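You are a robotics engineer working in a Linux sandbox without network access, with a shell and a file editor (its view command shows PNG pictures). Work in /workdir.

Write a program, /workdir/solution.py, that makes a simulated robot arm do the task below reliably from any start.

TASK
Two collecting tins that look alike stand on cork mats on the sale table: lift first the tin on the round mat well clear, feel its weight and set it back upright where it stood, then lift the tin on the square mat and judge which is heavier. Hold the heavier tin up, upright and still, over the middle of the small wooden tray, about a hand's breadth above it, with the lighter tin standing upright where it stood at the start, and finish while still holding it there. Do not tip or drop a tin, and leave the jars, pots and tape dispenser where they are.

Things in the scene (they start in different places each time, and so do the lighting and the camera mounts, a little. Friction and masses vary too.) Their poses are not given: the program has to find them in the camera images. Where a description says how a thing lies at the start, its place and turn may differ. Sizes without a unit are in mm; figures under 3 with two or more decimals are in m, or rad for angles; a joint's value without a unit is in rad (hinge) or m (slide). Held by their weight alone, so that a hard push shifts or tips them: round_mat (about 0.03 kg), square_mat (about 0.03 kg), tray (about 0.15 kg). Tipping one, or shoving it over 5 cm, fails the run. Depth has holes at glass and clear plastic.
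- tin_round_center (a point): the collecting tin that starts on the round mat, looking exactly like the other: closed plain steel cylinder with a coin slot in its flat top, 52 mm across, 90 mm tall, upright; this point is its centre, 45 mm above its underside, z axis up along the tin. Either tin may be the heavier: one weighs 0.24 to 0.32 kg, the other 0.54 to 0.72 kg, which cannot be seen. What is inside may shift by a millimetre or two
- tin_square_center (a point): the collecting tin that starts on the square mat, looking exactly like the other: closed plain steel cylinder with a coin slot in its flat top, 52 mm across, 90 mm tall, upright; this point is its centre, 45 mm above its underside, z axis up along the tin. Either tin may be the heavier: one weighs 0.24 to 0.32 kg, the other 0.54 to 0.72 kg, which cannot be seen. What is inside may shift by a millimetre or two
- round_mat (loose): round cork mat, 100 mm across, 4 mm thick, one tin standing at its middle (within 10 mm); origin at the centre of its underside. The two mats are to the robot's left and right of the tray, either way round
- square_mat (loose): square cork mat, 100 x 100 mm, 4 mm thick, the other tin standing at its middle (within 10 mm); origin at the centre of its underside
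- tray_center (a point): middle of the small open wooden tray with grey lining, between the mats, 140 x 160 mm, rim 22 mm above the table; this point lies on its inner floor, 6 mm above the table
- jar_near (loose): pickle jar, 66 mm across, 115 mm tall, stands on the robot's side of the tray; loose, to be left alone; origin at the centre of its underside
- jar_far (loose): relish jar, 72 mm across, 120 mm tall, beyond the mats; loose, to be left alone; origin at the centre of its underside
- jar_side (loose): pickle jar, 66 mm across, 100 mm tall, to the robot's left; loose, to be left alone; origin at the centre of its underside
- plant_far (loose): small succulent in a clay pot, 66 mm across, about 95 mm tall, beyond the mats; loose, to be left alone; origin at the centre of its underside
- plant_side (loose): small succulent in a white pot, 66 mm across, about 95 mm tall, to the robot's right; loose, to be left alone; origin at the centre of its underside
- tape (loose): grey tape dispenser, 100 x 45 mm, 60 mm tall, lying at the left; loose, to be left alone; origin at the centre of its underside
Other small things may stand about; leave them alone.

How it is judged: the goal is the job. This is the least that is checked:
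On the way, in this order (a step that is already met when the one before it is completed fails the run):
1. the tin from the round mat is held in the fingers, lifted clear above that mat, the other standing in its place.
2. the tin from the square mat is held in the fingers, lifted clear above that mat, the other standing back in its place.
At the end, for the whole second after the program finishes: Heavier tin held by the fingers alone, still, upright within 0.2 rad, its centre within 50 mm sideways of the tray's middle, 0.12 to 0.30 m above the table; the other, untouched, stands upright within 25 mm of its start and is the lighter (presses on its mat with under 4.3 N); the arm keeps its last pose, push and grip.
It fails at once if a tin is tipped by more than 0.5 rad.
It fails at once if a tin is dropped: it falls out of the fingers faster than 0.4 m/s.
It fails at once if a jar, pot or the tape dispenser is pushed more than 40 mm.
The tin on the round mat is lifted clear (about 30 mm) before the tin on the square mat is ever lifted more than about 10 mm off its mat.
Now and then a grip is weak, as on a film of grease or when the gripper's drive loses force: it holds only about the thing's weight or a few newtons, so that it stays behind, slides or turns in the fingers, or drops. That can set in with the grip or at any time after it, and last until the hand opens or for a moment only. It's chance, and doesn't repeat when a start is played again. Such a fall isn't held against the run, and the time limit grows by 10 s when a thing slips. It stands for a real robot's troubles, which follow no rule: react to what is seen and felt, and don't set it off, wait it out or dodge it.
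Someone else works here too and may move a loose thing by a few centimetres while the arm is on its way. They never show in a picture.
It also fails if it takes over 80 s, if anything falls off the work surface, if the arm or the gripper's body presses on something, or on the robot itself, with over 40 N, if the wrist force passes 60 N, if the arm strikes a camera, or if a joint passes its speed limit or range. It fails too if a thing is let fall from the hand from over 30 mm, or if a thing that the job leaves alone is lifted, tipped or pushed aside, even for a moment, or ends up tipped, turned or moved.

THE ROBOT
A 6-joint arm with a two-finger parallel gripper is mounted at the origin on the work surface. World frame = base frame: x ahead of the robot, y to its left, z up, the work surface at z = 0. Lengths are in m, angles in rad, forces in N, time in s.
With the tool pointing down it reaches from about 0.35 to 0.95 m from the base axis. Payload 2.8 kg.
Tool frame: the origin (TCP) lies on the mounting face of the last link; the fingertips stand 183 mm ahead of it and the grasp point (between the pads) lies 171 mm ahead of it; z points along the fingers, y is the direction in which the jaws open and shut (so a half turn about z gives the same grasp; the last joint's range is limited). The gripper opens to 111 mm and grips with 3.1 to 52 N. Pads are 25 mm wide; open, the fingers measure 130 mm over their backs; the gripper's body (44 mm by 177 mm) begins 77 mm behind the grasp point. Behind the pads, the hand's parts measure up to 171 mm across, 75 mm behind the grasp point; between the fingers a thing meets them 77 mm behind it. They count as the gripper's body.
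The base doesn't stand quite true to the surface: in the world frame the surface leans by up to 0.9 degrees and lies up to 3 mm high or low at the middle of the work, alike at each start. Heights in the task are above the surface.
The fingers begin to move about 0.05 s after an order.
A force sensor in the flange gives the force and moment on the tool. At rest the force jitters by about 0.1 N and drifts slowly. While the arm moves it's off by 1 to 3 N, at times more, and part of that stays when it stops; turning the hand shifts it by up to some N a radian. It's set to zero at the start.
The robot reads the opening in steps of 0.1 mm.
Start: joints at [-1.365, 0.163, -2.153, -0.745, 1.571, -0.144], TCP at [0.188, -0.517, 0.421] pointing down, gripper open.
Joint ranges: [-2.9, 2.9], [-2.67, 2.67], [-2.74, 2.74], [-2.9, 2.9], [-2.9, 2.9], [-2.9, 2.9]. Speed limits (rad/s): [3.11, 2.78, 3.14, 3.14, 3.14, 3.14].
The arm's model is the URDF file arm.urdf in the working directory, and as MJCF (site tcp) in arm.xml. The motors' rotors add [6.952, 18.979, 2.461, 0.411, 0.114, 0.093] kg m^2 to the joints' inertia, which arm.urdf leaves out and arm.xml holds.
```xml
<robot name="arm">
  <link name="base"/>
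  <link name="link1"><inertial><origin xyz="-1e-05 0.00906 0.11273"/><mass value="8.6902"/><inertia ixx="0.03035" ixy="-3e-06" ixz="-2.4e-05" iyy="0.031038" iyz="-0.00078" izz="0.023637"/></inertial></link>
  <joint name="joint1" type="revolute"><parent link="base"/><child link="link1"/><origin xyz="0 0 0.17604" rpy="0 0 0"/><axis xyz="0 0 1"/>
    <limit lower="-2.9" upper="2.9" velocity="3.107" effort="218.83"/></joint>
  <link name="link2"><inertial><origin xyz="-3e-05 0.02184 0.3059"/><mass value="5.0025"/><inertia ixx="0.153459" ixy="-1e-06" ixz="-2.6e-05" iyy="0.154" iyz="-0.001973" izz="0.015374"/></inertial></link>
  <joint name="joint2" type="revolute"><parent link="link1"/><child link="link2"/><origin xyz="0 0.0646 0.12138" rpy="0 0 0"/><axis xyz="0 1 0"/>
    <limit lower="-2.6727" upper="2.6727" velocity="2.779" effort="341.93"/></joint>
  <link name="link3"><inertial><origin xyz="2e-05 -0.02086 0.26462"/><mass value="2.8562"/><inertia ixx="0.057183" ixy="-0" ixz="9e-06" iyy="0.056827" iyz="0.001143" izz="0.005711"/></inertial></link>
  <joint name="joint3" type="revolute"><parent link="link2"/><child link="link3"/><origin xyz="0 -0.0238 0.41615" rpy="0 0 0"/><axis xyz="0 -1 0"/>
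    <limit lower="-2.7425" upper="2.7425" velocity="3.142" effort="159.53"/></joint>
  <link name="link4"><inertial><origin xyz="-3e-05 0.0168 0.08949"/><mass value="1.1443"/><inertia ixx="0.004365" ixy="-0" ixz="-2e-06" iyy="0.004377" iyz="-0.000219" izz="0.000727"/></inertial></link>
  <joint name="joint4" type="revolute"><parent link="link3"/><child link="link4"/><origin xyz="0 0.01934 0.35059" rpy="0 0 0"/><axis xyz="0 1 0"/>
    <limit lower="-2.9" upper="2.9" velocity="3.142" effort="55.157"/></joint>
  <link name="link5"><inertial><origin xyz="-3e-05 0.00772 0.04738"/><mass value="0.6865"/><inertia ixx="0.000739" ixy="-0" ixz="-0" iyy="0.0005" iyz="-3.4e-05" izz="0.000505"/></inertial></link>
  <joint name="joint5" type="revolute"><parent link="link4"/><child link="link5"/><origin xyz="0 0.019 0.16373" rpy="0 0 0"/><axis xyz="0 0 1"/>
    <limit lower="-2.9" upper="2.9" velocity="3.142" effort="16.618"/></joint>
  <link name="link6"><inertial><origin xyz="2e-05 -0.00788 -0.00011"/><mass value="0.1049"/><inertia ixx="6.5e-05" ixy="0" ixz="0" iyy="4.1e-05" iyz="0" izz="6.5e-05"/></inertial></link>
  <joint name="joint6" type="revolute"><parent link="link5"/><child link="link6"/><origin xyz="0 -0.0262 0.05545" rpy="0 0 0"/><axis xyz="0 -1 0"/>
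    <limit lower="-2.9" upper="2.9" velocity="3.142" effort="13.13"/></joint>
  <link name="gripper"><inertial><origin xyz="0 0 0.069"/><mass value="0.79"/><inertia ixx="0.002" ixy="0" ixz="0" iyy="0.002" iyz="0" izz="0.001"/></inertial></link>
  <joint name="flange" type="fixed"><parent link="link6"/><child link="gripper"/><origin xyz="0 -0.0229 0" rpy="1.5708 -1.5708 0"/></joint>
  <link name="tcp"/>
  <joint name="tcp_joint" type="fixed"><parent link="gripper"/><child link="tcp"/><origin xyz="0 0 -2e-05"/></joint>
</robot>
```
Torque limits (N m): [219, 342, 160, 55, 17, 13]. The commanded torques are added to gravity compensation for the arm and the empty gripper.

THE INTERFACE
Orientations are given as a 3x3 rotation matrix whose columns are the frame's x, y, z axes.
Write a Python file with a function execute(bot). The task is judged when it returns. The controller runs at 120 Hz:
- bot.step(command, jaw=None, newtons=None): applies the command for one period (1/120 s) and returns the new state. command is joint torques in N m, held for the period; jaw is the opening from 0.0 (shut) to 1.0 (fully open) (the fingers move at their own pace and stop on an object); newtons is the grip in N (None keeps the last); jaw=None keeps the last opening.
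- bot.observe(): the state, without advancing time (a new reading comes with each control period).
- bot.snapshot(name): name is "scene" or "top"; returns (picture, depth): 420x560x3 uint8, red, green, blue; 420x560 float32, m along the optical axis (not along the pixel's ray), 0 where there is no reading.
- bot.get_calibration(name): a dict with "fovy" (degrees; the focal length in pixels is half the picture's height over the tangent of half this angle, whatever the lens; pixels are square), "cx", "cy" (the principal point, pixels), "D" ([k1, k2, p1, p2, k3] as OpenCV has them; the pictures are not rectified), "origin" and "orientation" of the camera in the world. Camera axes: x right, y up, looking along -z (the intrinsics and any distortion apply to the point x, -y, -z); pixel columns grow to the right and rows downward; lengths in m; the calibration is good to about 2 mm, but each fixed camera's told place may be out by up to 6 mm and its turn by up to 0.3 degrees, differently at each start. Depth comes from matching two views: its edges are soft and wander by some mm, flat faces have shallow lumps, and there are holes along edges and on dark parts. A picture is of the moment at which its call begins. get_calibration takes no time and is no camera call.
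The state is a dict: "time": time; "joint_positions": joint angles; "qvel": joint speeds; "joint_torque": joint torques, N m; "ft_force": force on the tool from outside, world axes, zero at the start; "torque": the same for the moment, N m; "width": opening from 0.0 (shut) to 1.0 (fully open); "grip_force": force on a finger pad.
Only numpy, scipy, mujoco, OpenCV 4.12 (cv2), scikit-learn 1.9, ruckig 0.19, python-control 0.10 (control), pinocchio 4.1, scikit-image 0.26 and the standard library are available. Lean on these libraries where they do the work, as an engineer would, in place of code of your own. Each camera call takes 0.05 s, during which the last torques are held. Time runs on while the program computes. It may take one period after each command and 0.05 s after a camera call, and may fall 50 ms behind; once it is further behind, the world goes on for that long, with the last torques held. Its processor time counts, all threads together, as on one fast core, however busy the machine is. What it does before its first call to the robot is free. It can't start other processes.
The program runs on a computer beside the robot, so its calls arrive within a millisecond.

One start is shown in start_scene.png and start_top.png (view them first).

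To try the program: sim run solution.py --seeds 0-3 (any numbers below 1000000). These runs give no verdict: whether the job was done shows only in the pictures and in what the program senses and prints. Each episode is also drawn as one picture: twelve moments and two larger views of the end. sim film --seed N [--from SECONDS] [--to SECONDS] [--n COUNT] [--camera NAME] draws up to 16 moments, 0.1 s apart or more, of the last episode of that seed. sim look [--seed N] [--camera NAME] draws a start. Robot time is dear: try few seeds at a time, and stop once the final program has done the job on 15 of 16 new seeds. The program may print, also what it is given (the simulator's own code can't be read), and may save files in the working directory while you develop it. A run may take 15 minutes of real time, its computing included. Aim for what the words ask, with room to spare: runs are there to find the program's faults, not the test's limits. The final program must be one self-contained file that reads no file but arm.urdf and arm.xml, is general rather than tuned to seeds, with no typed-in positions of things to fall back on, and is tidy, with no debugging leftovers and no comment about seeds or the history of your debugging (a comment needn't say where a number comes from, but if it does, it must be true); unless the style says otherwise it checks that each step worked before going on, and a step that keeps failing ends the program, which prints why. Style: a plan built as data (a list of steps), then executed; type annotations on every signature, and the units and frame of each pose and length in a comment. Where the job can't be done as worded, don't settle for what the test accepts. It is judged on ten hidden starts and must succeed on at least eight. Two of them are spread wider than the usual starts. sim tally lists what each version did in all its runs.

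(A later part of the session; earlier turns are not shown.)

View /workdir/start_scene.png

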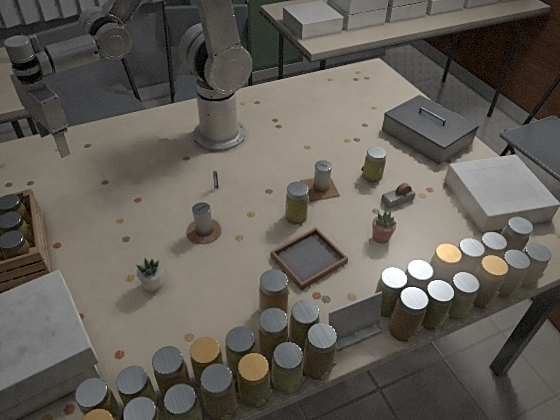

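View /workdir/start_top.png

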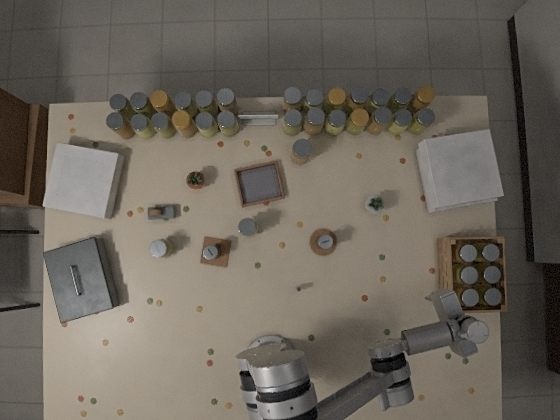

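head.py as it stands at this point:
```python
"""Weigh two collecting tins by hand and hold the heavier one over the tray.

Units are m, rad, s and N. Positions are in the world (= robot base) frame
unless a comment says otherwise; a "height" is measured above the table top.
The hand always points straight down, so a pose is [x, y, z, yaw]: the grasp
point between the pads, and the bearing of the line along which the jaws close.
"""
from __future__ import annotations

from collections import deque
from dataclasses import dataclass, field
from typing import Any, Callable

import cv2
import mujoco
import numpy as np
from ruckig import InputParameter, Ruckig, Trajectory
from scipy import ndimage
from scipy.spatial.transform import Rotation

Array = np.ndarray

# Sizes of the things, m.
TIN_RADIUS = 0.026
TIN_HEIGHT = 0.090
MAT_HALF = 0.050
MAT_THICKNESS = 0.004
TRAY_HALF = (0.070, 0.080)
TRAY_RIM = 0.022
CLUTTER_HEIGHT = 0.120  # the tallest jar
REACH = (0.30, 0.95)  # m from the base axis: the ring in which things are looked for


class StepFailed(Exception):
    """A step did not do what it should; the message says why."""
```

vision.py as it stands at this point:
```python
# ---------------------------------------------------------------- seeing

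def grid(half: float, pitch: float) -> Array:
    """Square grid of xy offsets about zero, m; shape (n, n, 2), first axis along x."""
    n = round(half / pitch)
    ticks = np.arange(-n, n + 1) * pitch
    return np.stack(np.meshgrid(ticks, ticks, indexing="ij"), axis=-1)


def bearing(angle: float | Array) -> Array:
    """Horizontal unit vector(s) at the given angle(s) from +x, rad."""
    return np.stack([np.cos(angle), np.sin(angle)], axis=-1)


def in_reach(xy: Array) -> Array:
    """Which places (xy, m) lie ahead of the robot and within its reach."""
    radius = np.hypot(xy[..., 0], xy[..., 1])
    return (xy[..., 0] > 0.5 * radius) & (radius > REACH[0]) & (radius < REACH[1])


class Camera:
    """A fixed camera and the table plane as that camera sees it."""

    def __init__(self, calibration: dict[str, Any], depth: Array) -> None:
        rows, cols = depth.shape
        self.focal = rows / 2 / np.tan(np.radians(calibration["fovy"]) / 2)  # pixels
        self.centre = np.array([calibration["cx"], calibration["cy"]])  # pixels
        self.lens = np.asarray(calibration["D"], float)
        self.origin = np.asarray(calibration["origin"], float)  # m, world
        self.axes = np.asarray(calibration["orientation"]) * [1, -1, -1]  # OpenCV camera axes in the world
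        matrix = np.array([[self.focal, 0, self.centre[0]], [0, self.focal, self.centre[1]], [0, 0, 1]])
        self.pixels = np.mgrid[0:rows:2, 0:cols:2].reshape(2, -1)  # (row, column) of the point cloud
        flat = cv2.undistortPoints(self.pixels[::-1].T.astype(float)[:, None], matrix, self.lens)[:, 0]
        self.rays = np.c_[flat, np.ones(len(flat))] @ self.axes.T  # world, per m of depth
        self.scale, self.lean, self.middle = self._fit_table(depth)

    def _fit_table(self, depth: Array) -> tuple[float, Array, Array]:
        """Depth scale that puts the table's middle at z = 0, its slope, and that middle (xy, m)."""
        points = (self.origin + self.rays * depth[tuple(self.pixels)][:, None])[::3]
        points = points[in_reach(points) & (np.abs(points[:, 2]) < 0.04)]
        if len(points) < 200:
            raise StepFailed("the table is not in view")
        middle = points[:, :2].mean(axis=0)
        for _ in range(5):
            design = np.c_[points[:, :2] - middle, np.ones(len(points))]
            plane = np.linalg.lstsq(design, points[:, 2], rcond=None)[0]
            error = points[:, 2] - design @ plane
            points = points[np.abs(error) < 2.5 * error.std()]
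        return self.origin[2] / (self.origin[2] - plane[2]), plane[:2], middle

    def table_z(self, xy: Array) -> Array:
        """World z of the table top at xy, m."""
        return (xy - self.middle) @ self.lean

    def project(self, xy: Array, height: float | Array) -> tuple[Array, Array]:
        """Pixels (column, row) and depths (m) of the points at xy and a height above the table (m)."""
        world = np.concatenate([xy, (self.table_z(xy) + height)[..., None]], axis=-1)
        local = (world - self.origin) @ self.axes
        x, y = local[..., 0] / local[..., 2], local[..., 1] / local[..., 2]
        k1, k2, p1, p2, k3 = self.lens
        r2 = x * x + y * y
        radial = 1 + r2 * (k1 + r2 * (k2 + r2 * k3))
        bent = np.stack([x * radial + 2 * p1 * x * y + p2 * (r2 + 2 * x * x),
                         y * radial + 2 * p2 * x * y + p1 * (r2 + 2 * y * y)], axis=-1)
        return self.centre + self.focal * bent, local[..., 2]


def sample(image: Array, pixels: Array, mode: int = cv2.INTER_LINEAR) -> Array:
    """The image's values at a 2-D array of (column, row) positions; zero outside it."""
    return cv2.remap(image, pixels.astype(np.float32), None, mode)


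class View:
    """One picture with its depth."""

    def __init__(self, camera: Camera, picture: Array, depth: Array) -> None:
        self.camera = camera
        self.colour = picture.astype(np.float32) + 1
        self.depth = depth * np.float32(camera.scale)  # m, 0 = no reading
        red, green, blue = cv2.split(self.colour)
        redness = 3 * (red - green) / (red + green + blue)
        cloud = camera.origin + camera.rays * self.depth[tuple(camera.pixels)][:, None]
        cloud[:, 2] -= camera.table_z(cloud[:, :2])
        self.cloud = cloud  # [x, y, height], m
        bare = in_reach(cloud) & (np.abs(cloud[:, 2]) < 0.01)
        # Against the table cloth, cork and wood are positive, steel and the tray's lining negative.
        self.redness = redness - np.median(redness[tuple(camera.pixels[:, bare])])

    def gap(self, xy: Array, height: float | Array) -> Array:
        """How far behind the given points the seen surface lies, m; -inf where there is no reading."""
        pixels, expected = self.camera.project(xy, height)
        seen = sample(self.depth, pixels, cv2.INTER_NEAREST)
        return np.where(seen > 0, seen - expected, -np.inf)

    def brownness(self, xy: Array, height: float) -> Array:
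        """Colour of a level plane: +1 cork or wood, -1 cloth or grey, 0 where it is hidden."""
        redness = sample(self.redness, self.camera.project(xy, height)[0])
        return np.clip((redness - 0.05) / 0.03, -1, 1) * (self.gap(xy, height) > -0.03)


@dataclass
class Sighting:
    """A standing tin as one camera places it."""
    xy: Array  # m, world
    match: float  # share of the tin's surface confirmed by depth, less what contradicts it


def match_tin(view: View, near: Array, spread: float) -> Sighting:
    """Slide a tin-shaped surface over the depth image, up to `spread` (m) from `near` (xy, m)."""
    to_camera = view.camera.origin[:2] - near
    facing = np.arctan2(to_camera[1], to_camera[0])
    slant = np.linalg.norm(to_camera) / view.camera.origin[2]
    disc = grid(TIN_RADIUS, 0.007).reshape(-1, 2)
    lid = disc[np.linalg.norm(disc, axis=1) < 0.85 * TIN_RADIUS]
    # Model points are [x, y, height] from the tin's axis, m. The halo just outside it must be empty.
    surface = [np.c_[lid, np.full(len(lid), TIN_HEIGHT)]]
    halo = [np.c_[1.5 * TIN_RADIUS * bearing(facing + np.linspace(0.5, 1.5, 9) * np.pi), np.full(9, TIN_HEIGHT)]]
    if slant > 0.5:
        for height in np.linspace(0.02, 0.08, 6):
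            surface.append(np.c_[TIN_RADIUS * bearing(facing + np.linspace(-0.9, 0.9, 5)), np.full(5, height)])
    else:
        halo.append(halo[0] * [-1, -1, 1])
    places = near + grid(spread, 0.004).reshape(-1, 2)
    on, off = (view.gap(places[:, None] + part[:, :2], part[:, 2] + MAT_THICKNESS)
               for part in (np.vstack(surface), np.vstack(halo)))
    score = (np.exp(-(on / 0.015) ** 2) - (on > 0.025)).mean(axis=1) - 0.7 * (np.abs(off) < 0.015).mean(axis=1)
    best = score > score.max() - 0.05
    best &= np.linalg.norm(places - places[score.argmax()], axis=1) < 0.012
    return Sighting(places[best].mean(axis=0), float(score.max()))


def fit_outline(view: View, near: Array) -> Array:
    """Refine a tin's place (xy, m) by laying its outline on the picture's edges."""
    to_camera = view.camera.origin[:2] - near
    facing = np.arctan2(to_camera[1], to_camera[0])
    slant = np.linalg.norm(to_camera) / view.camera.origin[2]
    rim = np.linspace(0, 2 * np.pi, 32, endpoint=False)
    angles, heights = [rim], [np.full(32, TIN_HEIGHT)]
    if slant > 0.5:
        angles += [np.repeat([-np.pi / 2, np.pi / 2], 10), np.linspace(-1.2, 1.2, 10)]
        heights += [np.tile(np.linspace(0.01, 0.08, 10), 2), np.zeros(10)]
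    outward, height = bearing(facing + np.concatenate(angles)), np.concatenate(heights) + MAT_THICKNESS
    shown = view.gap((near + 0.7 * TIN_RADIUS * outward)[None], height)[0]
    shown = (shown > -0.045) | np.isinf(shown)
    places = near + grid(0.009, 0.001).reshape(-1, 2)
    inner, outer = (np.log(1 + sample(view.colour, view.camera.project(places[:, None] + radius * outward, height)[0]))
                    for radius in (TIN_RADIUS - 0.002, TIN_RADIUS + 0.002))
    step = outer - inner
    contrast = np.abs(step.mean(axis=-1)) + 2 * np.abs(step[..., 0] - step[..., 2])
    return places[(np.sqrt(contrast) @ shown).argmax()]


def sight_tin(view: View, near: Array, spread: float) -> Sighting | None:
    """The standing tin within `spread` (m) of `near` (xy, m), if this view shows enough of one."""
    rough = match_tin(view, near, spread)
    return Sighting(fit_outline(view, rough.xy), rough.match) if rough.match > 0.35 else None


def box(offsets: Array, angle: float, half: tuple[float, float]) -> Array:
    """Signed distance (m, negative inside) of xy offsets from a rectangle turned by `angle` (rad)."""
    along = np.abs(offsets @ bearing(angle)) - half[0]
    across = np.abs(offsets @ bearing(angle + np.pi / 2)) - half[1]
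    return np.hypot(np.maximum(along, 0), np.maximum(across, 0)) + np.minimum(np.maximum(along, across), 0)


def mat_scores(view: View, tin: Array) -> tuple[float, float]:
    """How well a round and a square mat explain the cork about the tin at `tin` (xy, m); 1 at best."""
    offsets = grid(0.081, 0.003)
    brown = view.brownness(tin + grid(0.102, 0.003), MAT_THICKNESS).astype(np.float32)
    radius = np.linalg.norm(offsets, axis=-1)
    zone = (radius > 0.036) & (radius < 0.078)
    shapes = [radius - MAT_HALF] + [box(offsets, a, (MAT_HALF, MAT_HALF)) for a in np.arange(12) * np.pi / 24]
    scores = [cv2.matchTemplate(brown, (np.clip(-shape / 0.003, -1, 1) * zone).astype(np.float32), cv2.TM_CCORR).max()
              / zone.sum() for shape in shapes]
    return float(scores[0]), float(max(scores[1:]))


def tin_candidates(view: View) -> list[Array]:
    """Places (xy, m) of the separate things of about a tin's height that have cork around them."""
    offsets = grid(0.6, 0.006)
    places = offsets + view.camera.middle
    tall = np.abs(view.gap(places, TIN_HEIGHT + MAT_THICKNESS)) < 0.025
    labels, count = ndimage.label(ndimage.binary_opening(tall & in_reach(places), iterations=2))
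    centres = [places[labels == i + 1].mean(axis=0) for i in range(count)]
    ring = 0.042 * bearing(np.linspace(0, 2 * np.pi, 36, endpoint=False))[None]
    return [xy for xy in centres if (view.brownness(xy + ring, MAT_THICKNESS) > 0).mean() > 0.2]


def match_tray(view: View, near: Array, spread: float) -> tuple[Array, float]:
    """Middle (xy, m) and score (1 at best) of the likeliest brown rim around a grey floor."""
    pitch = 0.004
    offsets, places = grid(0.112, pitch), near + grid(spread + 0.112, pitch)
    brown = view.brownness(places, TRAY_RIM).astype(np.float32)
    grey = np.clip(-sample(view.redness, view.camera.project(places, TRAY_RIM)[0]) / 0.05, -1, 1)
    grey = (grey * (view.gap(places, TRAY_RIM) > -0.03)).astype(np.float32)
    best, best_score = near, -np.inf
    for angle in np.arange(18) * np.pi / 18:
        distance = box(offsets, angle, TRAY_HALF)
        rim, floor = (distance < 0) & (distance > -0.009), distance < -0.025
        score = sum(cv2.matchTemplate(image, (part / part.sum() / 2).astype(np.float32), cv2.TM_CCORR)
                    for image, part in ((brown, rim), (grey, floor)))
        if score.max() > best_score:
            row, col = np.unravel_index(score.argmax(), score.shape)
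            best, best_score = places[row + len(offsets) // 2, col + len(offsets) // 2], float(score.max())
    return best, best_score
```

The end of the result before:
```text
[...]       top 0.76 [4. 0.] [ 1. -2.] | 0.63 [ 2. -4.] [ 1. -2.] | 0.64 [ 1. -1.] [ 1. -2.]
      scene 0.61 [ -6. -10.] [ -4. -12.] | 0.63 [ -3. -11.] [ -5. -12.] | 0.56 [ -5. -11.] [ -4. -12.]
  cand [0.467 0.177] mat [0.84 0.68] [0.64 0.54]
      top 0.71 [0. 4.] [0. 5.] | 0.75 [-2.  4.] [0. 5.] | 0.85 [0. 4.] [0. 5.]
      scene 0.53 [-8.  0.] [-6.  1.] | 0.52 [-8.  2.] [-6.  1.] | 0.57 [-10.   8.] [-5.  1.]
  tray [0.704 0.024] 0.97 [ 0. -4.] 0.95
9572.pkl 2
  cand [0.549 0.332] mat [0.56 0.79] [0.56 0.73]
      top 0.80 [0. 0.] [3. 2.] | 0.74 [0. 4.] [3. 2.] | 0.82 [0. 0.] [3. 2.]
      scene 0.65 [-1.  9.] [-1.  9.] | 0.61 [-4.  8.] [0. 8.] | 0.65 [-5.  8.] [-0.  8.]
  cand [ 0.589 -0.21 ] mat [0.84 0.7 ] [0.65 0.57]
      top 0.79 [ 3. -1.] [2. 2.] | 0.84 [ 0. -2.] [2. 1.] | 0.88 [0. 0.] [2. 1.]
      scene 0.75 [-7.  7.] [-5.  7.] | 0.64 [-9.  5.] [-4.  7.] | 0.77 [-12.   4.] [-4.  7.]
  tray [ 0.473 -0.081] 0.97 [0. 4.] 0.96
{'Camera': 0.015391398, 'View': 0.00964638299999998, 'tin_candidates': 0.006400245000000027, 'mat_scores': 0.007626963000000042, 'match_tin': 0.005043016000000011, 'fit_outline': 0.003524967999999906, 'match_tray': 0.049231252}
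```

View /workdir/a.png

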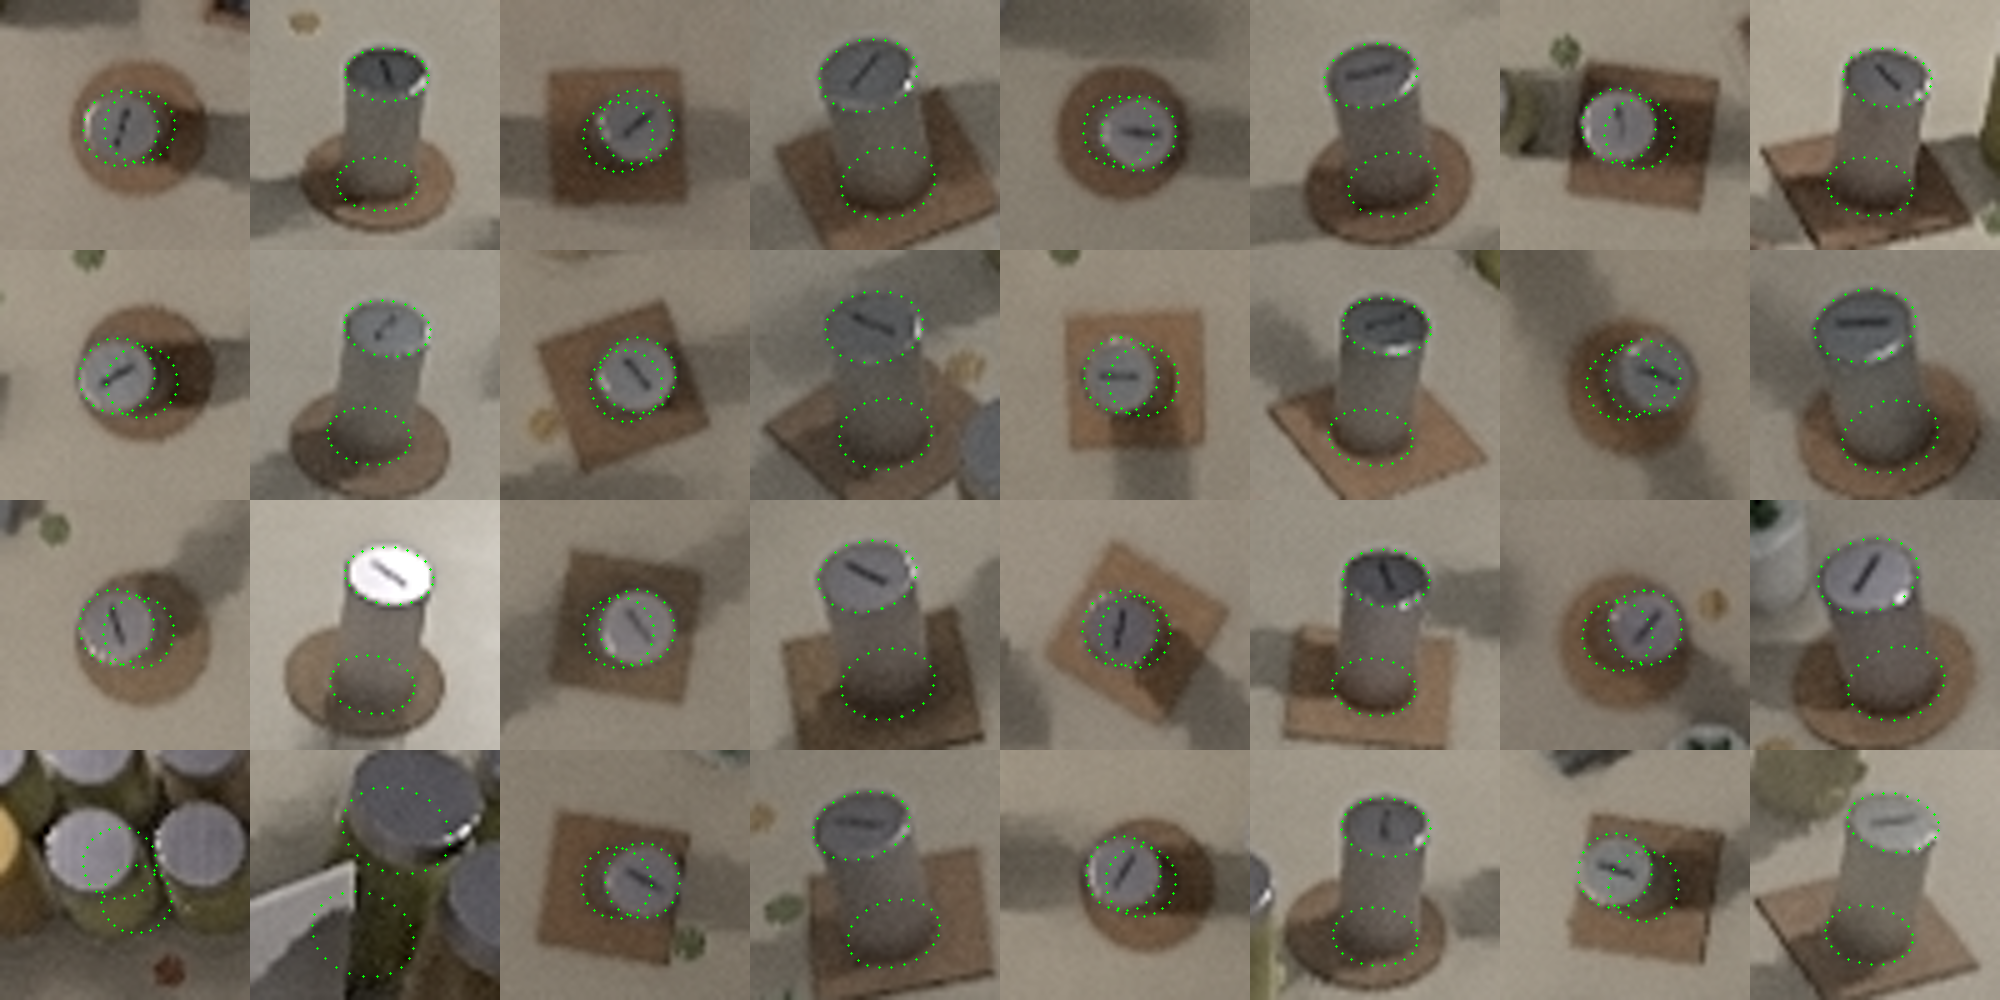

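```bash
cd /workdir; python - <<'E'
s=open('head.py').read()
s=s.replace('''The hand always points straight down, so a pose is [x, y, z, yaw]: the grasp
point between the pads, and the bearing of the line along which the jaws close.''','''A hand pose is [x, y, z, yaw, tilt]: the grasp point between the pads, the
bearing of the (always level) line along which the jaws close, and the hand's
lean about that line, zero when it points straight down.''')
s=s.replace("import InputParameter,","import ControlInterface, InputParameter,")
s=s.replace('''

class StepFailed''','''
# The hand, m unless marked.
GRASP_POINT = 0.171  # ahead of the flange, along the tool's z
FULL_OPENING = 0.111
HAND_HALF = (0.089, 0.022)  # footprint along and across the line of the jaws
SOFT_GRIP, FIRM_GRIP, FULL_GRIP = 8.0, 40.0, 52.0  # N

# Heights, m.
GRIP_HEIGHT = 0.056  # of the grasp point above the tin's underside: the tin hangs from above its centre
HOVER = CLUTTER_HEIGHT + 0.045  # of the grasp point of the empty hand before it goes down
TRAVEL = CLUTTER_HEIGHT + 0.035 + GRIP_HEIGHT  # of the grasp point between places
WEIGH_LIFT = 0.060  # of the tin above where it stood
SHOW_HEIGHT = TRAY_RIM + 0.090  # of the tin's underside at the end: a hand's breadth above the rim

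PERIOD = 1 / 120  # s
TRIES = 4  # for each step of the plan


class StepFailed''')
open('head.py','w').write(s)
s=open('vision.py').read()
a=s.index('@dataclass\nclass Sighting');b=s.index('def box(')
s=s[:a]+'''def aspect(view: View, place: Array) -> tuple[float, bool]:
    """Bearing (rad) of the camera from a place (m), and whether it sees upright sides there."""
    to_camera = view.camera.origin[:2] - place[:2]
    return np.arctan2(to_camera[1], to_camera[0]), np.linalg.norm(to_camera) > 0.5 * view.camera.origin[2]


def match_tin(view: View, places: Array) -> tuple[Array, float]:
    """Where among `places` the depth image best shows an upright tin, and how well (1 at best).

    A tin's place is [x, y, height] of the middle of its underside, m.
    """
    facing, from_side = aspect(view, places[0])
    disc = grid(TIN_RADIUS, 0.007).reshape(-1, 2)
    lid = disc[np.linalg.norm(disc, axis=1) < 0.85 * TIN_RADIUS]
    # Model points are relative to the tin's place, m. The halo just outside the surface must be empty.
    surface = [np.c_[lid, np.full(len(lid), TIN_HEIGHT)]]
    halo = [np.c_[1.5 * TIN_RADIUS * bearing(facing + np.linspace(0.5, 1.5, 9) * np.pi), np.full(9, TIN_HEIGHT)]]
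    if from_side:
        for height in np.linspace(0.01, 0.08, 8):
            surface.append(np.c_[TIN_RADIUS * bearing(facing + np.linspace(-0.9, 0.9, 5)), np.full(5, height)])
    else:
        halo.append(halo[0] * [-1, -1, 1])
    on, off = (view.gap(places[:, None, :2] + part[:, :2], places[:, None, 2] + part[:, 2])
               for part in (np.vstack(surface), np.vstack(halo)))
    score = (np.exp(-(on / 0.015) ** 2) - (on > 0.025)).mean(axis=1) - 0.7 * (np.abs(off) < 0.015).mean(axis=1)
    best = (score > score.max() - 0.05) & (np.linalg.norm(places - places[score.argmax()], axis=1) < 0.012)
    return places[best].mean(axis=0), float(score.max())


def fit_outline(view: View, places: Array) -> Array:
    """The one of `places` ([x, y, height], m, close together) at which a tin's outline lies on the picture's edges."""
    middle = places.mean(axis=0)
    facing, from_side = aspect(view, middle)
    angles, heights = [np.linspace(0, 2 * np.pi, 32, endpoint=False)], [np.full(32, TIN_HEIGHT)]
    if from_side:
        angles += [np.repeat([-np.pi / 2, np.pi / 2], 10), np.linspace(-1.2, 1.2, 16)]
        heights += [np.tile(np.linspace(0.01, 0.08, 10), 2), np.zeros(16)]
    outward, height = bearing(facing + np.concatenate(angles)), np.concatenate(heights)
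    gap = view.gap((middle[:2] + 0.7 * TIN_RADIUS * outward)[None], middle[2] + height)[0]
    unhidden = (gap > -0.045) | np.isinf(gap)
    inner, outer = (sample(view.colour, view.camera.project(places[:, None, :2] + radius * outward,
                                                            places[:, None, 2] + height)[0])
                    for radius in (TIN_RADIUS - 0.002, TIN_RADIUS + 0.002))
    step = np.log((outer + 1) / (inner + 1))
    # Steel may be lighter or darker than what is around it, but it is bluer.
    contrast = np.abs(step.mean(axis=-1)) + 3 * (step[..., 0] - step[..., 2])
    return places[(np.sqrt(np.maximum(contrast, 0)) @ unhidden).argmax()]


def level_places(near: Array, spread: float, pitch: float) -> Array:
    """Places ([x, y, height], m) on a level grid about `near`."""
    return near + np.pad(grid(spread, pitch).reshape(-1, 2), ((0, 0), (0, 1)))


def sight_standing_tin(view: View, near: Array, spread: float) -> Array | None:
    """Place (xy, m) of the tin that stands within `spread` (m) of `near` (xy, m), if the view shows one."""
    rough, score = match_tin(view, level_places(np.append(near, MAT_THICKNESS), spread, 0.004))
    return fit_outline(view, level_places(rough, 0.009, 0.001))[:2] if score > 0.35 else None


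def sight_held_tin(view: View, expected: Array) -> float | None:
    """How far (m) a tin hangs below its `expected` place ([x, y, height], m), if the view shows it."""
    down = np.array([0.0, 0.0, -1.0])
    rough, score = match_tin(view, expected + np.outer(np.arange(-0.012, 0.052, 0.002), down))
    if score < 0.25:
        return None
    return float(expected[2] - fit_outline(view, rough + np.outer(np.linspace(-0.008, 0.008, 17), down))[2])


'''+s[b:]
open('vision.py','w').write(s)
E
cat > arm_part.py <<'E'
# ---------------------------------------------------------------- moving

def hand_axes(yaw: float, tilt: float) -> Array:
    """Orientation of the tool in the world for a pose's yaw and tilt (rad)."""
    jaws, across = np.append(bearing(yaw), 0), np.append(bearing(yaw + np.pi / 2), 0)
    fingers = np.sin(tilt) * across - [0, 0, np.cos(tilt)]
    return np.column_stack([np.cross(jaws, fingers), jaws, fingers])


def to_polar(pose: Array) -> Array:
    """A pose with x, y (m) replaced by its distance (m) and bearing (rad) from the base axis."""
    return np.r_[np.hypot(pose[0], pose[1]), np.arctan2(pose[1], pose[0]), pose[2:]]


def from_polar(polar: Array) -> Array:
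    """The inverse of to_polar."""
    return np.r_[polar[0] * bearing(polar[1]), polar[2:]]


class Model:
    """Kinematics and dynamics of the arm."""

    def __init__(self) -> None:
        self.model = mujoco.MjModel.from_xml_path("arm.xml")
        self.data = mujoco.MjData(self.model)
        self.site = self.model.site("tcp").id

    def forward(self, joints: Array) -> tuple[Array, Array, Array]:
        """Grasp point (m), tool orientation and the grasp point's 6 x 6 Jacobian, all in the world."""
        self.data.qpos[:] = joints
        mujoco.mj_kinematics(self.model, self.data)
        mujoco.mj_comPos(self.model, self.data)
        axes = self.data.site_xmat[self.site].reshape(3, 3).copy()
        point = self.data.site_xpos[self.site] + GRASP_POINT * axes[:, 2]
        jacobian = np.zeros((6, 6))
        mujoco.mj_jac(self.model, self.data, jacobian[:3], jacobian[3:], point, self.model.site_bodyid[self.site])
        return point, axes, jacobian

    def inverse(self, pose: Array, joints: Array, rounds: int) -> tuple[Array, float]:
        """Joint angles (rad) for a pose by Newton steps from `joints`, and the size of the last step (rad)."""
        wanted = hand_axes(pose[3], pose[4])
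        for _ in range(rounds):
            point, axes, jacobian = self.forward(joints)
            step = np.linalg.solve(jacobian, np.r_[pose[:3] - point, Rotation.from_matrix(wanted @ axes.T).as_rotvec()])
            size = np.abs(step).max()
            joints = joints + step * min(1.0, 0.4 / max(size, 1e-9))
            if size < 1e-4:
                break
        return joints, size

    def torque(self, joints: Array, speeds: Array, accelerations: Array) -> Array:
        """Joint torques (N m) for a motion, without gravity, which the robot compensates itself."""
        self.model.opt.gravity[:] = 0
        self.data.qpos[:], self.data.qvel[:], self.data.qacc[:] = joints, speeds, accelerations
        mujoco.mj_inverse(self.model, self.data)
        return self.data.qfrc_inverse.copy()


class Arm:
    """Computed-torque control of the hand's pose, and the senses of the wrist and fingers."""

    BANDWIDTH = np.array([25.0, 25.0, 25.0, 32.0, 36.0, 36.0])  # rad/s
    JOINT_MARGIN = np.array([0.2, 0.2, 0.07, 0.2, 0.2, 0.9])  # rad kept from the ends of the ranges at a grasp

    def __init__(self, bot: Any, model: Model) -> None:
        self.bot, self.model = bot, model
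        self.state = bot.observe()
        self.joints = np.array(self.state["joint_positions"])  # reference, rad
        self.speeds = np.zeros(6)  # reference, rad/s
        point, axes, _ = model.forward(self.joints)
        self.pose = np.r_[point, np.arctan2(axes[1, 1], axes[0, 1]), 0.0]  # reference
        self.rates = (np.zeros(5), np.zeros(5))  # of the reference, first and second, in polar form
        self.trim = np.zeros(6)  # integral action, N m
        self.opening, self.grip = FULL_OPENING, SOFT_GRIP  # ordered, m and N
        self.forces: deque[Array] = deque([np.zeros(3)], maxlen=4)

    @property
    def width(self) -> float:
        """Measured opening, m."""
        return self.state["width"] * FULL_OPENING

    @property
    def force(self) -> Array:
        """Outside force on the hand, lightly smoothed; N, world axes."""
        return np.mean(self.forces, axis=0)

    def tick(self) -> None:
        """Servo to the reference pose for one control period."""
        joints = self.model.inverse(self.pose, self.joints, 3)[0]
        speeds = (joints - self.joints) / PERIOD
        accelerations = np.clip((speeds - self.speeds) / PERIOD, -15, 15)
        error = self.joints - self.state["joint_positions"]
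        self.joints, self.speeds = joints, speeds
        stiff = self.BANDWIDTH ** 2 * error
        damp = 1.7 * self.BANDWIDTH * (speeds - self.state["qvel"])
        self.trim = np.clip(self.trim + 4 * PERIOD * self.model.torque(joints, np.zeros(6), stiff),
                            -TRIM_LIMIT, TRIM_LIMIT)
        torque = self.model.torque(joints, speeds, accelerations + stiff + damp) + self.trim
        self.state = self.bot.step(torque, jaw=self.opening / FULL_OPENING, newtons=self.grip)
        self.forces.append(np.array(self.state["ft_force"]))

    def wait(self, seconds: float, until: Callable[[], bool] = lambda: False) -> bool:
        """Hold the pose for a time; True if `until` cut it short."""
        for _ in range(round(seconds / PERIOD)):
            self.tick()
            if until():
                return True
        return False

    def feel(self, seconds: float) -> Array:
        """Mean force (N) and moment (N m) on the resting hand, world axes."""
        readings = []
        for _ in range(round(seconds / PERIOD)):
            self.tick()
            readings.append(np.r_[self.state["ft_force"], self.state["torque"]])
        return np.mean(readings, axis=0)

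    def move(self, target: Array, speed: float, until: Callable[[], bool] = lambda: False) -> bool:
        """Move to a pose on an arc about the base at `speed` (m/s); True if `until` stopped it early."""
        goal = to_polar(target)
        radius = max(goal[0], to_polar(self.pose)[0])
        order = self._order(np.array([1.0, 1.0 / radius, 1.0, 3.0, 2.0]))
        order.target_position = goal
        order.max_velocity = [speed, speed / radius, speed, 1.4, 0.6]
        if not self._follow(order, until):
            return False
        order = self._order(np.array([2.0, 2.0 / radius, 3.0, 6.0, 4.0]))
        order.control_interface = ControlInterface.Velocity
        self._follow(order, lambda: False)
        return True

    def move_to_z(self, z: float, speed: float, until: Callable[[], bool] = lambda: False) -> bool:
        """Move the grasp point straight up or down to world z (m); otherwise as move."""
        return self.move(np.r_[self.pose[:2], z, self.pose[3:]], speed, until)

    def can_reach(self, pose: Array) -> bool:
        """Whether the pose can be taken with the joints well inside their ranges."""
        seed = self.joints.copy()
        swing = to_polar(pose)[1] - to_polar(self.pose)[1]
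        seed[0] += swing
        seed[5] += swing - (pose[3] - self.pose[3])
        joints, step = self.model.inverse(pose, seed, 15)
        return step < 1e-3 and bool(np.all(np.abs(joints) < self.model.model.jnt_range[:, 1] - self.JOINT_MARGIN))

    def _order(self, acceleration: Array) -> InputParameter:
        order = InputParameter(5)
        order.current_position = to_polar(self.pose)
        order.current_velocity, order.current_acceleration = self.rates
        order.max_acceleration, order.max_jerk = acceleration, 10 * acceleration ** 2 / acceleration * acceleration[2]
        return order

    def _follow(self, order: InputParameter, until: Callable[[], bool]) -> bool:
        trajectory = Trajectory(5)
        Ruckig(5).calculate(order, trajectory)
        for count in range(1, int(trajectory.duration / PERIOD) + 2):
            position, velocity, acceleration = trajectory.at_time(min(count * PERIOD, trajectory.duration))
            self.pose, self.rates = from_polar(np.array(position)), (np.array(velocity), np.array(acceleration))
            self.tick()
            if until():
                return True
        self.rates = (np.zeros(5), np.zeros(5))
        return False


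E
sed -i 's|10 \* acceleration \*\* 2 / acceleration \* acceleration\[2\]|10 * acceleration * acceleration[2]|; s|-TRIM_LIMIT, TRIM_LIMIT|-self.TRIM_LIMIT, self.TRIM_LIMIT|; s|^    JOINT_MARGIN|    TRIM_LIMIT = np.array([25.0, 30.0, 20.0, 8.0, 3.0, 3.0])  # N m\n    JOINT_MARGIN|' arm_part.py
cat > job.py <<'E'
# ---------------------------------------------------------------- the job

@dataclass
class Tin:
    """What is known of one tin."""
    name: str
    xy: Array  # where it stands or was picked up, m
    skew: dict[str, Array]  # for each camera: where it shows the tin less where the tin is, xy, m
    home: Array | None = None  # where it stood when first gripped, xy, m
    weight: float | None = None  # N


@dataclass
class Job:
    """What the steps share."""
    bot: Any
    arm: Arm
    cameras: dict[str, Camera] = field(default_factory=dict)
    tins: dict[str, Tin] = field(default_factory=dict)  # by role: "round", "square", later "heavier", "lighter"
    tray: Array | None = None  # its middle, xy, m
    clutter: Array | None = None  # points [x, y, height] of all that stands on the table, m
    held: Tin | None = None
    tare: Array | None = None  # force (N) and moment (N m) on the empty hand just before the grip

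    def look(self, name: str) -> View:
        """A fresh view from the named camera; the arm must be at rest."""
        picture, depth = self.bot.snapshot(name)
        if name not in self.cameras:
            self.cameras[name] = Camera(self.bot.get_calibration(name), depth)
        view = View(self.cameras[name], picture, depth)
        self.arm.state = self.bot.observe()
        self.arm.tick()
        return view

    def table_z(self, xy: Array) -> float:
        """World z (m) of the table top at xy (m)."""
        return float(np.mean([camera.table_z(xy) for camera in self.cameras.values()]))


def fuse(job: Job, seen: dict[str, Array]) -> Array:
    """One place (xy, m) from the cameras' places; a slanting camera counts less along its line of sight."""
    total, weighted = np.zeros((2, 2)), np.zeros(2)
    for name, xy in seen.items():
        origin = job.cameras[name].origin
        slope = (xy - origin[:2]) / origin[2]
        information = np.linalg.inv(np.eye(2) + 2 * np.outer(slope, slope))
        total, weighted = total + information, weighted + information @ xy
    return np.linalg.solve(total, weighted)


def standing_points(view: View) -> Array:
    """Points [x, y, height] (m) on things that stand on the table, without the strays along depth edges."""
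    jump = cv2.morphologyEx(view.depth, cv2.MORPH_GRADIENT, np.ones((3, 3), np.uint8))[tuple(view.camera.pixels)]
    height = view.cloud[:, 2]
    return view.cloud[(jump < 0.035) & (height > 0.04) & (height < CLUTTER_HEIGHT + 0.012)]


def survey(job: Job, _: str) -> None:
    """Find both tins, tell their mats apart, and find the tray."""
    views = {name: job.look(name) for name in ("top", "scene")}
    found = []
    for rough in tin_candidates(views["top"]):
        seen = {name: xy for name, view in views.items()
                if (xy := sight_standing_tin(view, rough, 0.036)) is not None}
        if "top" in seen:
            found.append((seen, mat_scores(views["top"], seen["top"])))
        job.arm.tick()
    found = sorted(found, key=lambda item: -max(item[1]))[:2]
    if len(found) < 2 or max(found[1][1]) < 0.45:
        raise StepFailed("two tins on cork mats were not found")
    found.sort(key=lambda item: item[1][1] - item[1][0])
    roundness = [scores[0] - scores[1] for _, scores in found]
    if roundness[0] - roundness[1] < 0.1:
        raise StepFailed("the round mat cannot be told from the square one")
    for name, (seen, _) in zip(("round", "square"), found):
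        xy = fuse(job, seen)
        job.tins[name] = Tin(name, xy, {camera: seen.get(camera, xy) - xy for camera in views})
    between = (job.tins["round"].xy + job.tins["square"].xy) / 2
    job.tray, score = match_tray(views["top"], between, 0.36)
    if score < 0.6:
        raise StepFailed("the tray was not found")
    job.clutter = standing_points(views["top"])
    job.arm.state = job.bot.observe()
    print("tins at", *(f"{tin.name} {tin.xy.round(3)}" for tin in job.tins.values()), "tray at", job.tray.round(3))


def locate(job: Job, tin: Tin, view: View, camera: str, spread: float) -> Array | None:
    xy = sight_standing_tin(view, tin.xy + tin.skew[camera], spread)
    return None if xy is None else xy - tin.skew[camera]


def choose_grasp(job: Job, tin: Tin, clutter: Array) -> Array:
    """A reachable grasp pose with room around the hand, and if possible with the tin in the scene camera's view."""
    offsets = clutter[:, :2] - tin.xy
    distance = np.linalg.norm(offsets, axis=1)
    offsets = offsets[(distance > TIN_RADIUS + 0.022) & (distance < 0.16)]
    sight = job.cameras["scene"].origin[:2] - tin.xy
    sight /= np.linalg.norm(sight)
    options = []
    for turn in np.radians(np.arange(-180, 180, 10)):
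        yaw = job.arm.pose[3] + turn
        for tilt in (0.0, -0.15, 0.15, -0.3, 0.3):
            gaps = np.sort(box(offsets, yaw, (HAND_HALF[0], HAND_HALF[1] + 0.06 * abs(tilt))))
            room = min(gaps[2], 0.035) if len(gaps) > 2 else 0.035
            merit = room - 0.015 * (bearing(yaw) @ sight) ** 2 - 0.001 * abs(turn) - 0.1 * abs(tilt)
            options.append((merit, room, yaw, tilt))
    z = job.table_z(tin.xy) + MAT_THICKNESS + GRIP_HEIGHT
    for _, room, yaw, tilt in sorted(options, reverse=True):
        if room > 0 and all(job.arm.can_reach(np.r_[tin.xy, z + lift, yaw, tilt]) for lift in (0.0, 0.05)):
            print("DBG grasp", round(room,3), round(yaw,2), tilt)
            return np.r_[tin.xy, z, yaw, tilt]
        job.arm.tick()
    raise StepFailed(f"there is no room to grasp the {tin.name} mat's tin")


def at_z(pose: Array, z: float) -> Array:
    """The same pose at world z (m)."""
    return np.r_[pose[:2], z, pose[3:]]


def grasp(job: Job, role: str) -> None:
    arm, tin = job.arm, job.tins[role]
    pose = choose_grasp(job, tin, job.clutter)
    arm.move(at_z(pose, HOVER), 0.45)
    arm.wait(0.15)
    for name in ("scene", "top"):
        v = job.look(name); x = locate(job, tin, v, name, 0.06)
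        print("DBG hover", name, None if x is None else ((x - tin.xy)*1e3).round(), match_tin(v, level_places(np.append(tin.xy,.004),.06,.004))[1])
        if name == "scene" and x is not None: pose[:2] = x
    tin.xy = pose[:2].copy()
    arm.move(at_z(pose, HOVER), 0.2)
    before = arm.feel(0.1)
    if arm.move(pose, 0.07, lambda: arm.force[2] - before[2] > 6): raise StepFailed("bump")
    arm.wait(0.1)
    v = job.look("scene"); x = locate(job, tin, v, "scene", 0.06)
    print("DBG down", None if x is None else ((x - tin.xy)*1e3).round(), match_tin(v, level_places(np.append(tin.xy,.004),.06,.004))[1])
    jaws = bearing(pose[3])
    arm.opening = 0.09
    arm.wait(0.3)
    before = arm.feel(0.2)
    while arm.opening > 2 * TIN_RADIUS:
        arm.opening -= 0.035 * PERIOD
        arm.tick()
        push = (arm.force - before[:3])[:2] @ jaws
        if abs(push) > 0.45:
            off = np.sign(push) * max(arm.width / 2 - TIN_RADIUS, 0)
            print("DBG touch", push, arm.width, off)
            arm.opening = arm.width + 0.004
            pose[:2] += off * jaws
            for s in tin.skew.values(): s -= off * jaws
            tin.xy = pose[:2].copy()
            arm.move(pose, 0.05)
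            arm.wait(0.2)
            break
    job.tare = arm.feel(0.3)
    arm.opening = 0.0
    arm.wait(0.4)
    arm.grip = FIRM_GRIP
    arm.wait(0.4)
    print("DBG grip", arm.width, arm.state["grip_force"])
    job.held = tin


def weigh(job: Job, role: str) -> None:
    arm, tin = job.arm, job.tins[role]
    z = arm.pose[2]
    arm.move_to_z(z + WEIGH_LIFT, 0.08)
    arm.wait(0.3)
    w = arm.feel(0.5) - job.tare
    tin.weight = -w[2]
    across = bearing(arm.pose[3] + np.pi / 2)
    r = np.array([w[4], -w[3]]) / tin.weight
    print("DBG weigh", role, w.round(3), "off", (r @ across * 1e3).round(1), (r @ bearing(arm.pose[3]) * 1e3).round(1), "sag",
          sight_held_tin(job.look("scene"), np.r_[tin.xy + tin.skew["scene"], MAT_THICKNESS + WEIGH_LIFT]))


def set_back(job: Job, role: str) -> None:
    arm, tin = job.arm, job.tins[role]
    before = arm.feel(0.2)
    z = arm.pose[2] - WEIGH_LIFT
    arm.move_to_z(z + 0.006, 0.06, lambda: arm.force[2] - before[2] > tin.weight + 2)
    hit = arm.move_to_z(z - 0.006, 0.012, lambda: arm.force[2] - before[2] > tin.weight + 1)
    print("DBG touchdown", hit, arm.pose[2] - z)
    arm.opening = FULL_OPENING
    arm.wait(0.6)
    arm.grip = SOFT_GRIP
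    print("DBG reweigh", (arm.feel(0.3) - before).round(2))
    arm.move_to_z(HOVER, 0.2)
    arm.wait(0.1)
    x = locate(job, tin, job.look("scene"), "scene", 0.06)
    print("DBG after", None if x is None else ((x - tin.xy)*1e3).round())
    job.held = None


def execute(bot: Any) -> None:
    cv2.setNumThreads(1)
    model = Model()
    job = Job(bot, Arm(bot, model)); arm = job.arm
    survey(job, "")
    grasp(job, "round"); weigh(job, "round"); set_back(job, "round")
    grasp(job, "square"); weigh(job, "square")
    if job.tins["round"].weight > job.tins["square"].weight:
        set_back(job, "square"); grasp(job, "round"); weigh(job, "round")
    tin = job.held
    arm.move_to_z(TRAVEL, 0.15)
    arm.move(np.r_[job.tray, arm.pose[2:]], 0.25)
    arm.move_to_z(job.table_z(job.tray) + SHOW_HEIGHT + GRIP_HEIGHT, 0.1)
    arm.wait(0.3)
    v = job.look("scene")
    print("DBG end", (arm.feel(0.5) - job.tare).round(2), sight_held_tin(v, np.r_[job.tray + tin.skew["scene"], SHOW_HEIGHT]), match_tray(v, job.tray, 0.08))
E
cat > wrap.py <<'E'

_execute = execute
def execute(bot):
    import pickle, time
    log = []; snaps = []; holder = {}
    _init = Arm.__init__
    def init(self, *a): _init(self, *a); holder['arm'] = self
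    Arm.__init__ = init
    class P:
        def step(s, tau, jaw=None, newtons=None):
            if 'FAULT' in globals(): jaw, newtons = FAULT(holder['arm'], jaw, newtons)
            st = bot.step(tau, jaw=jaw, newtons=newtons); a = holder['arm']
            log.append(np.r_[st['time'], st['joint_positions'], a.joints, st['ft_force'], st['torque'], st['width'], st['grip_force'], a.pose, jaw, newtons, tau, st['joint_torque']]); return st
        def snapshot(s, n):
            t = bot.observe()['time']; r = bot.snapshot(n); snaps.append((t, n, r, holder['arm'].pose.copy())); return r
        def observe(s): return bot.observe()
        def get_calibration(s, n): return bot.get_calibration(n)
    try: _execute(P())
    finally:
        name = 'data/r%d.pkl' % (time.time_ns() // 1000 % 10**10); print('LOG', name)
        pickle.dump(dict(log=np.array(log), snaps=snaps, cal={n: bot.get_calibration(n) for n in ('top', 'scene')}), open(name, 'wb'))
E
cat head.py vision.py arm_part.py job.py wrap.py > dev.py
python - <<'E'
exec(open('/workdir/head.py').read()+open('/workdir/vision.py').read()+open('/workdir/arm_part.py').read())
class B:
    def observe(s): return dict(joint_positions=[-1.365, 0.163, -2.153, -0.745, 1.571, -0.144])
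m=Model();a=Arm(B(),m);print(a.pose,m.inverse(a.pose,a.joints,5))
p=a.pose.copy();p[3]+=.3;print(m.inverse(p,a.joints,15))
for r in(.34,.36,.38,.4,.42,.9):print(r,[a.can_reach(np.r_[r,0,.1,a.pose[3]+1.2,t]) for t in(0,-.15,.15,-.3,.3)])
import matplotlib
E
```

```text
[ 0.18874732 -0.5166661   0.25018663 -2.79180004  0.        ] (array([-1.36491618,  0.16300631, -2.15316571, -0.74537622,  1.57079269,
       -0.14391614]), np.float64(4.0434731752766844e-08))
(array([-1.36491621,  0.16300665, -2.15316618, -0.74537808,  1.57079301,
       -0.44391617]), np.float64(6.115791064528922e-05))
0.34 [False, False, False, True, False]
0.36 [False, False, False, True, False]
0.38 [False, True, False, True, False]
0.4 [False, True, False, True, False]
0.42 [True, True, False, True, False]
0.9 [True, True, True, True, True]
```

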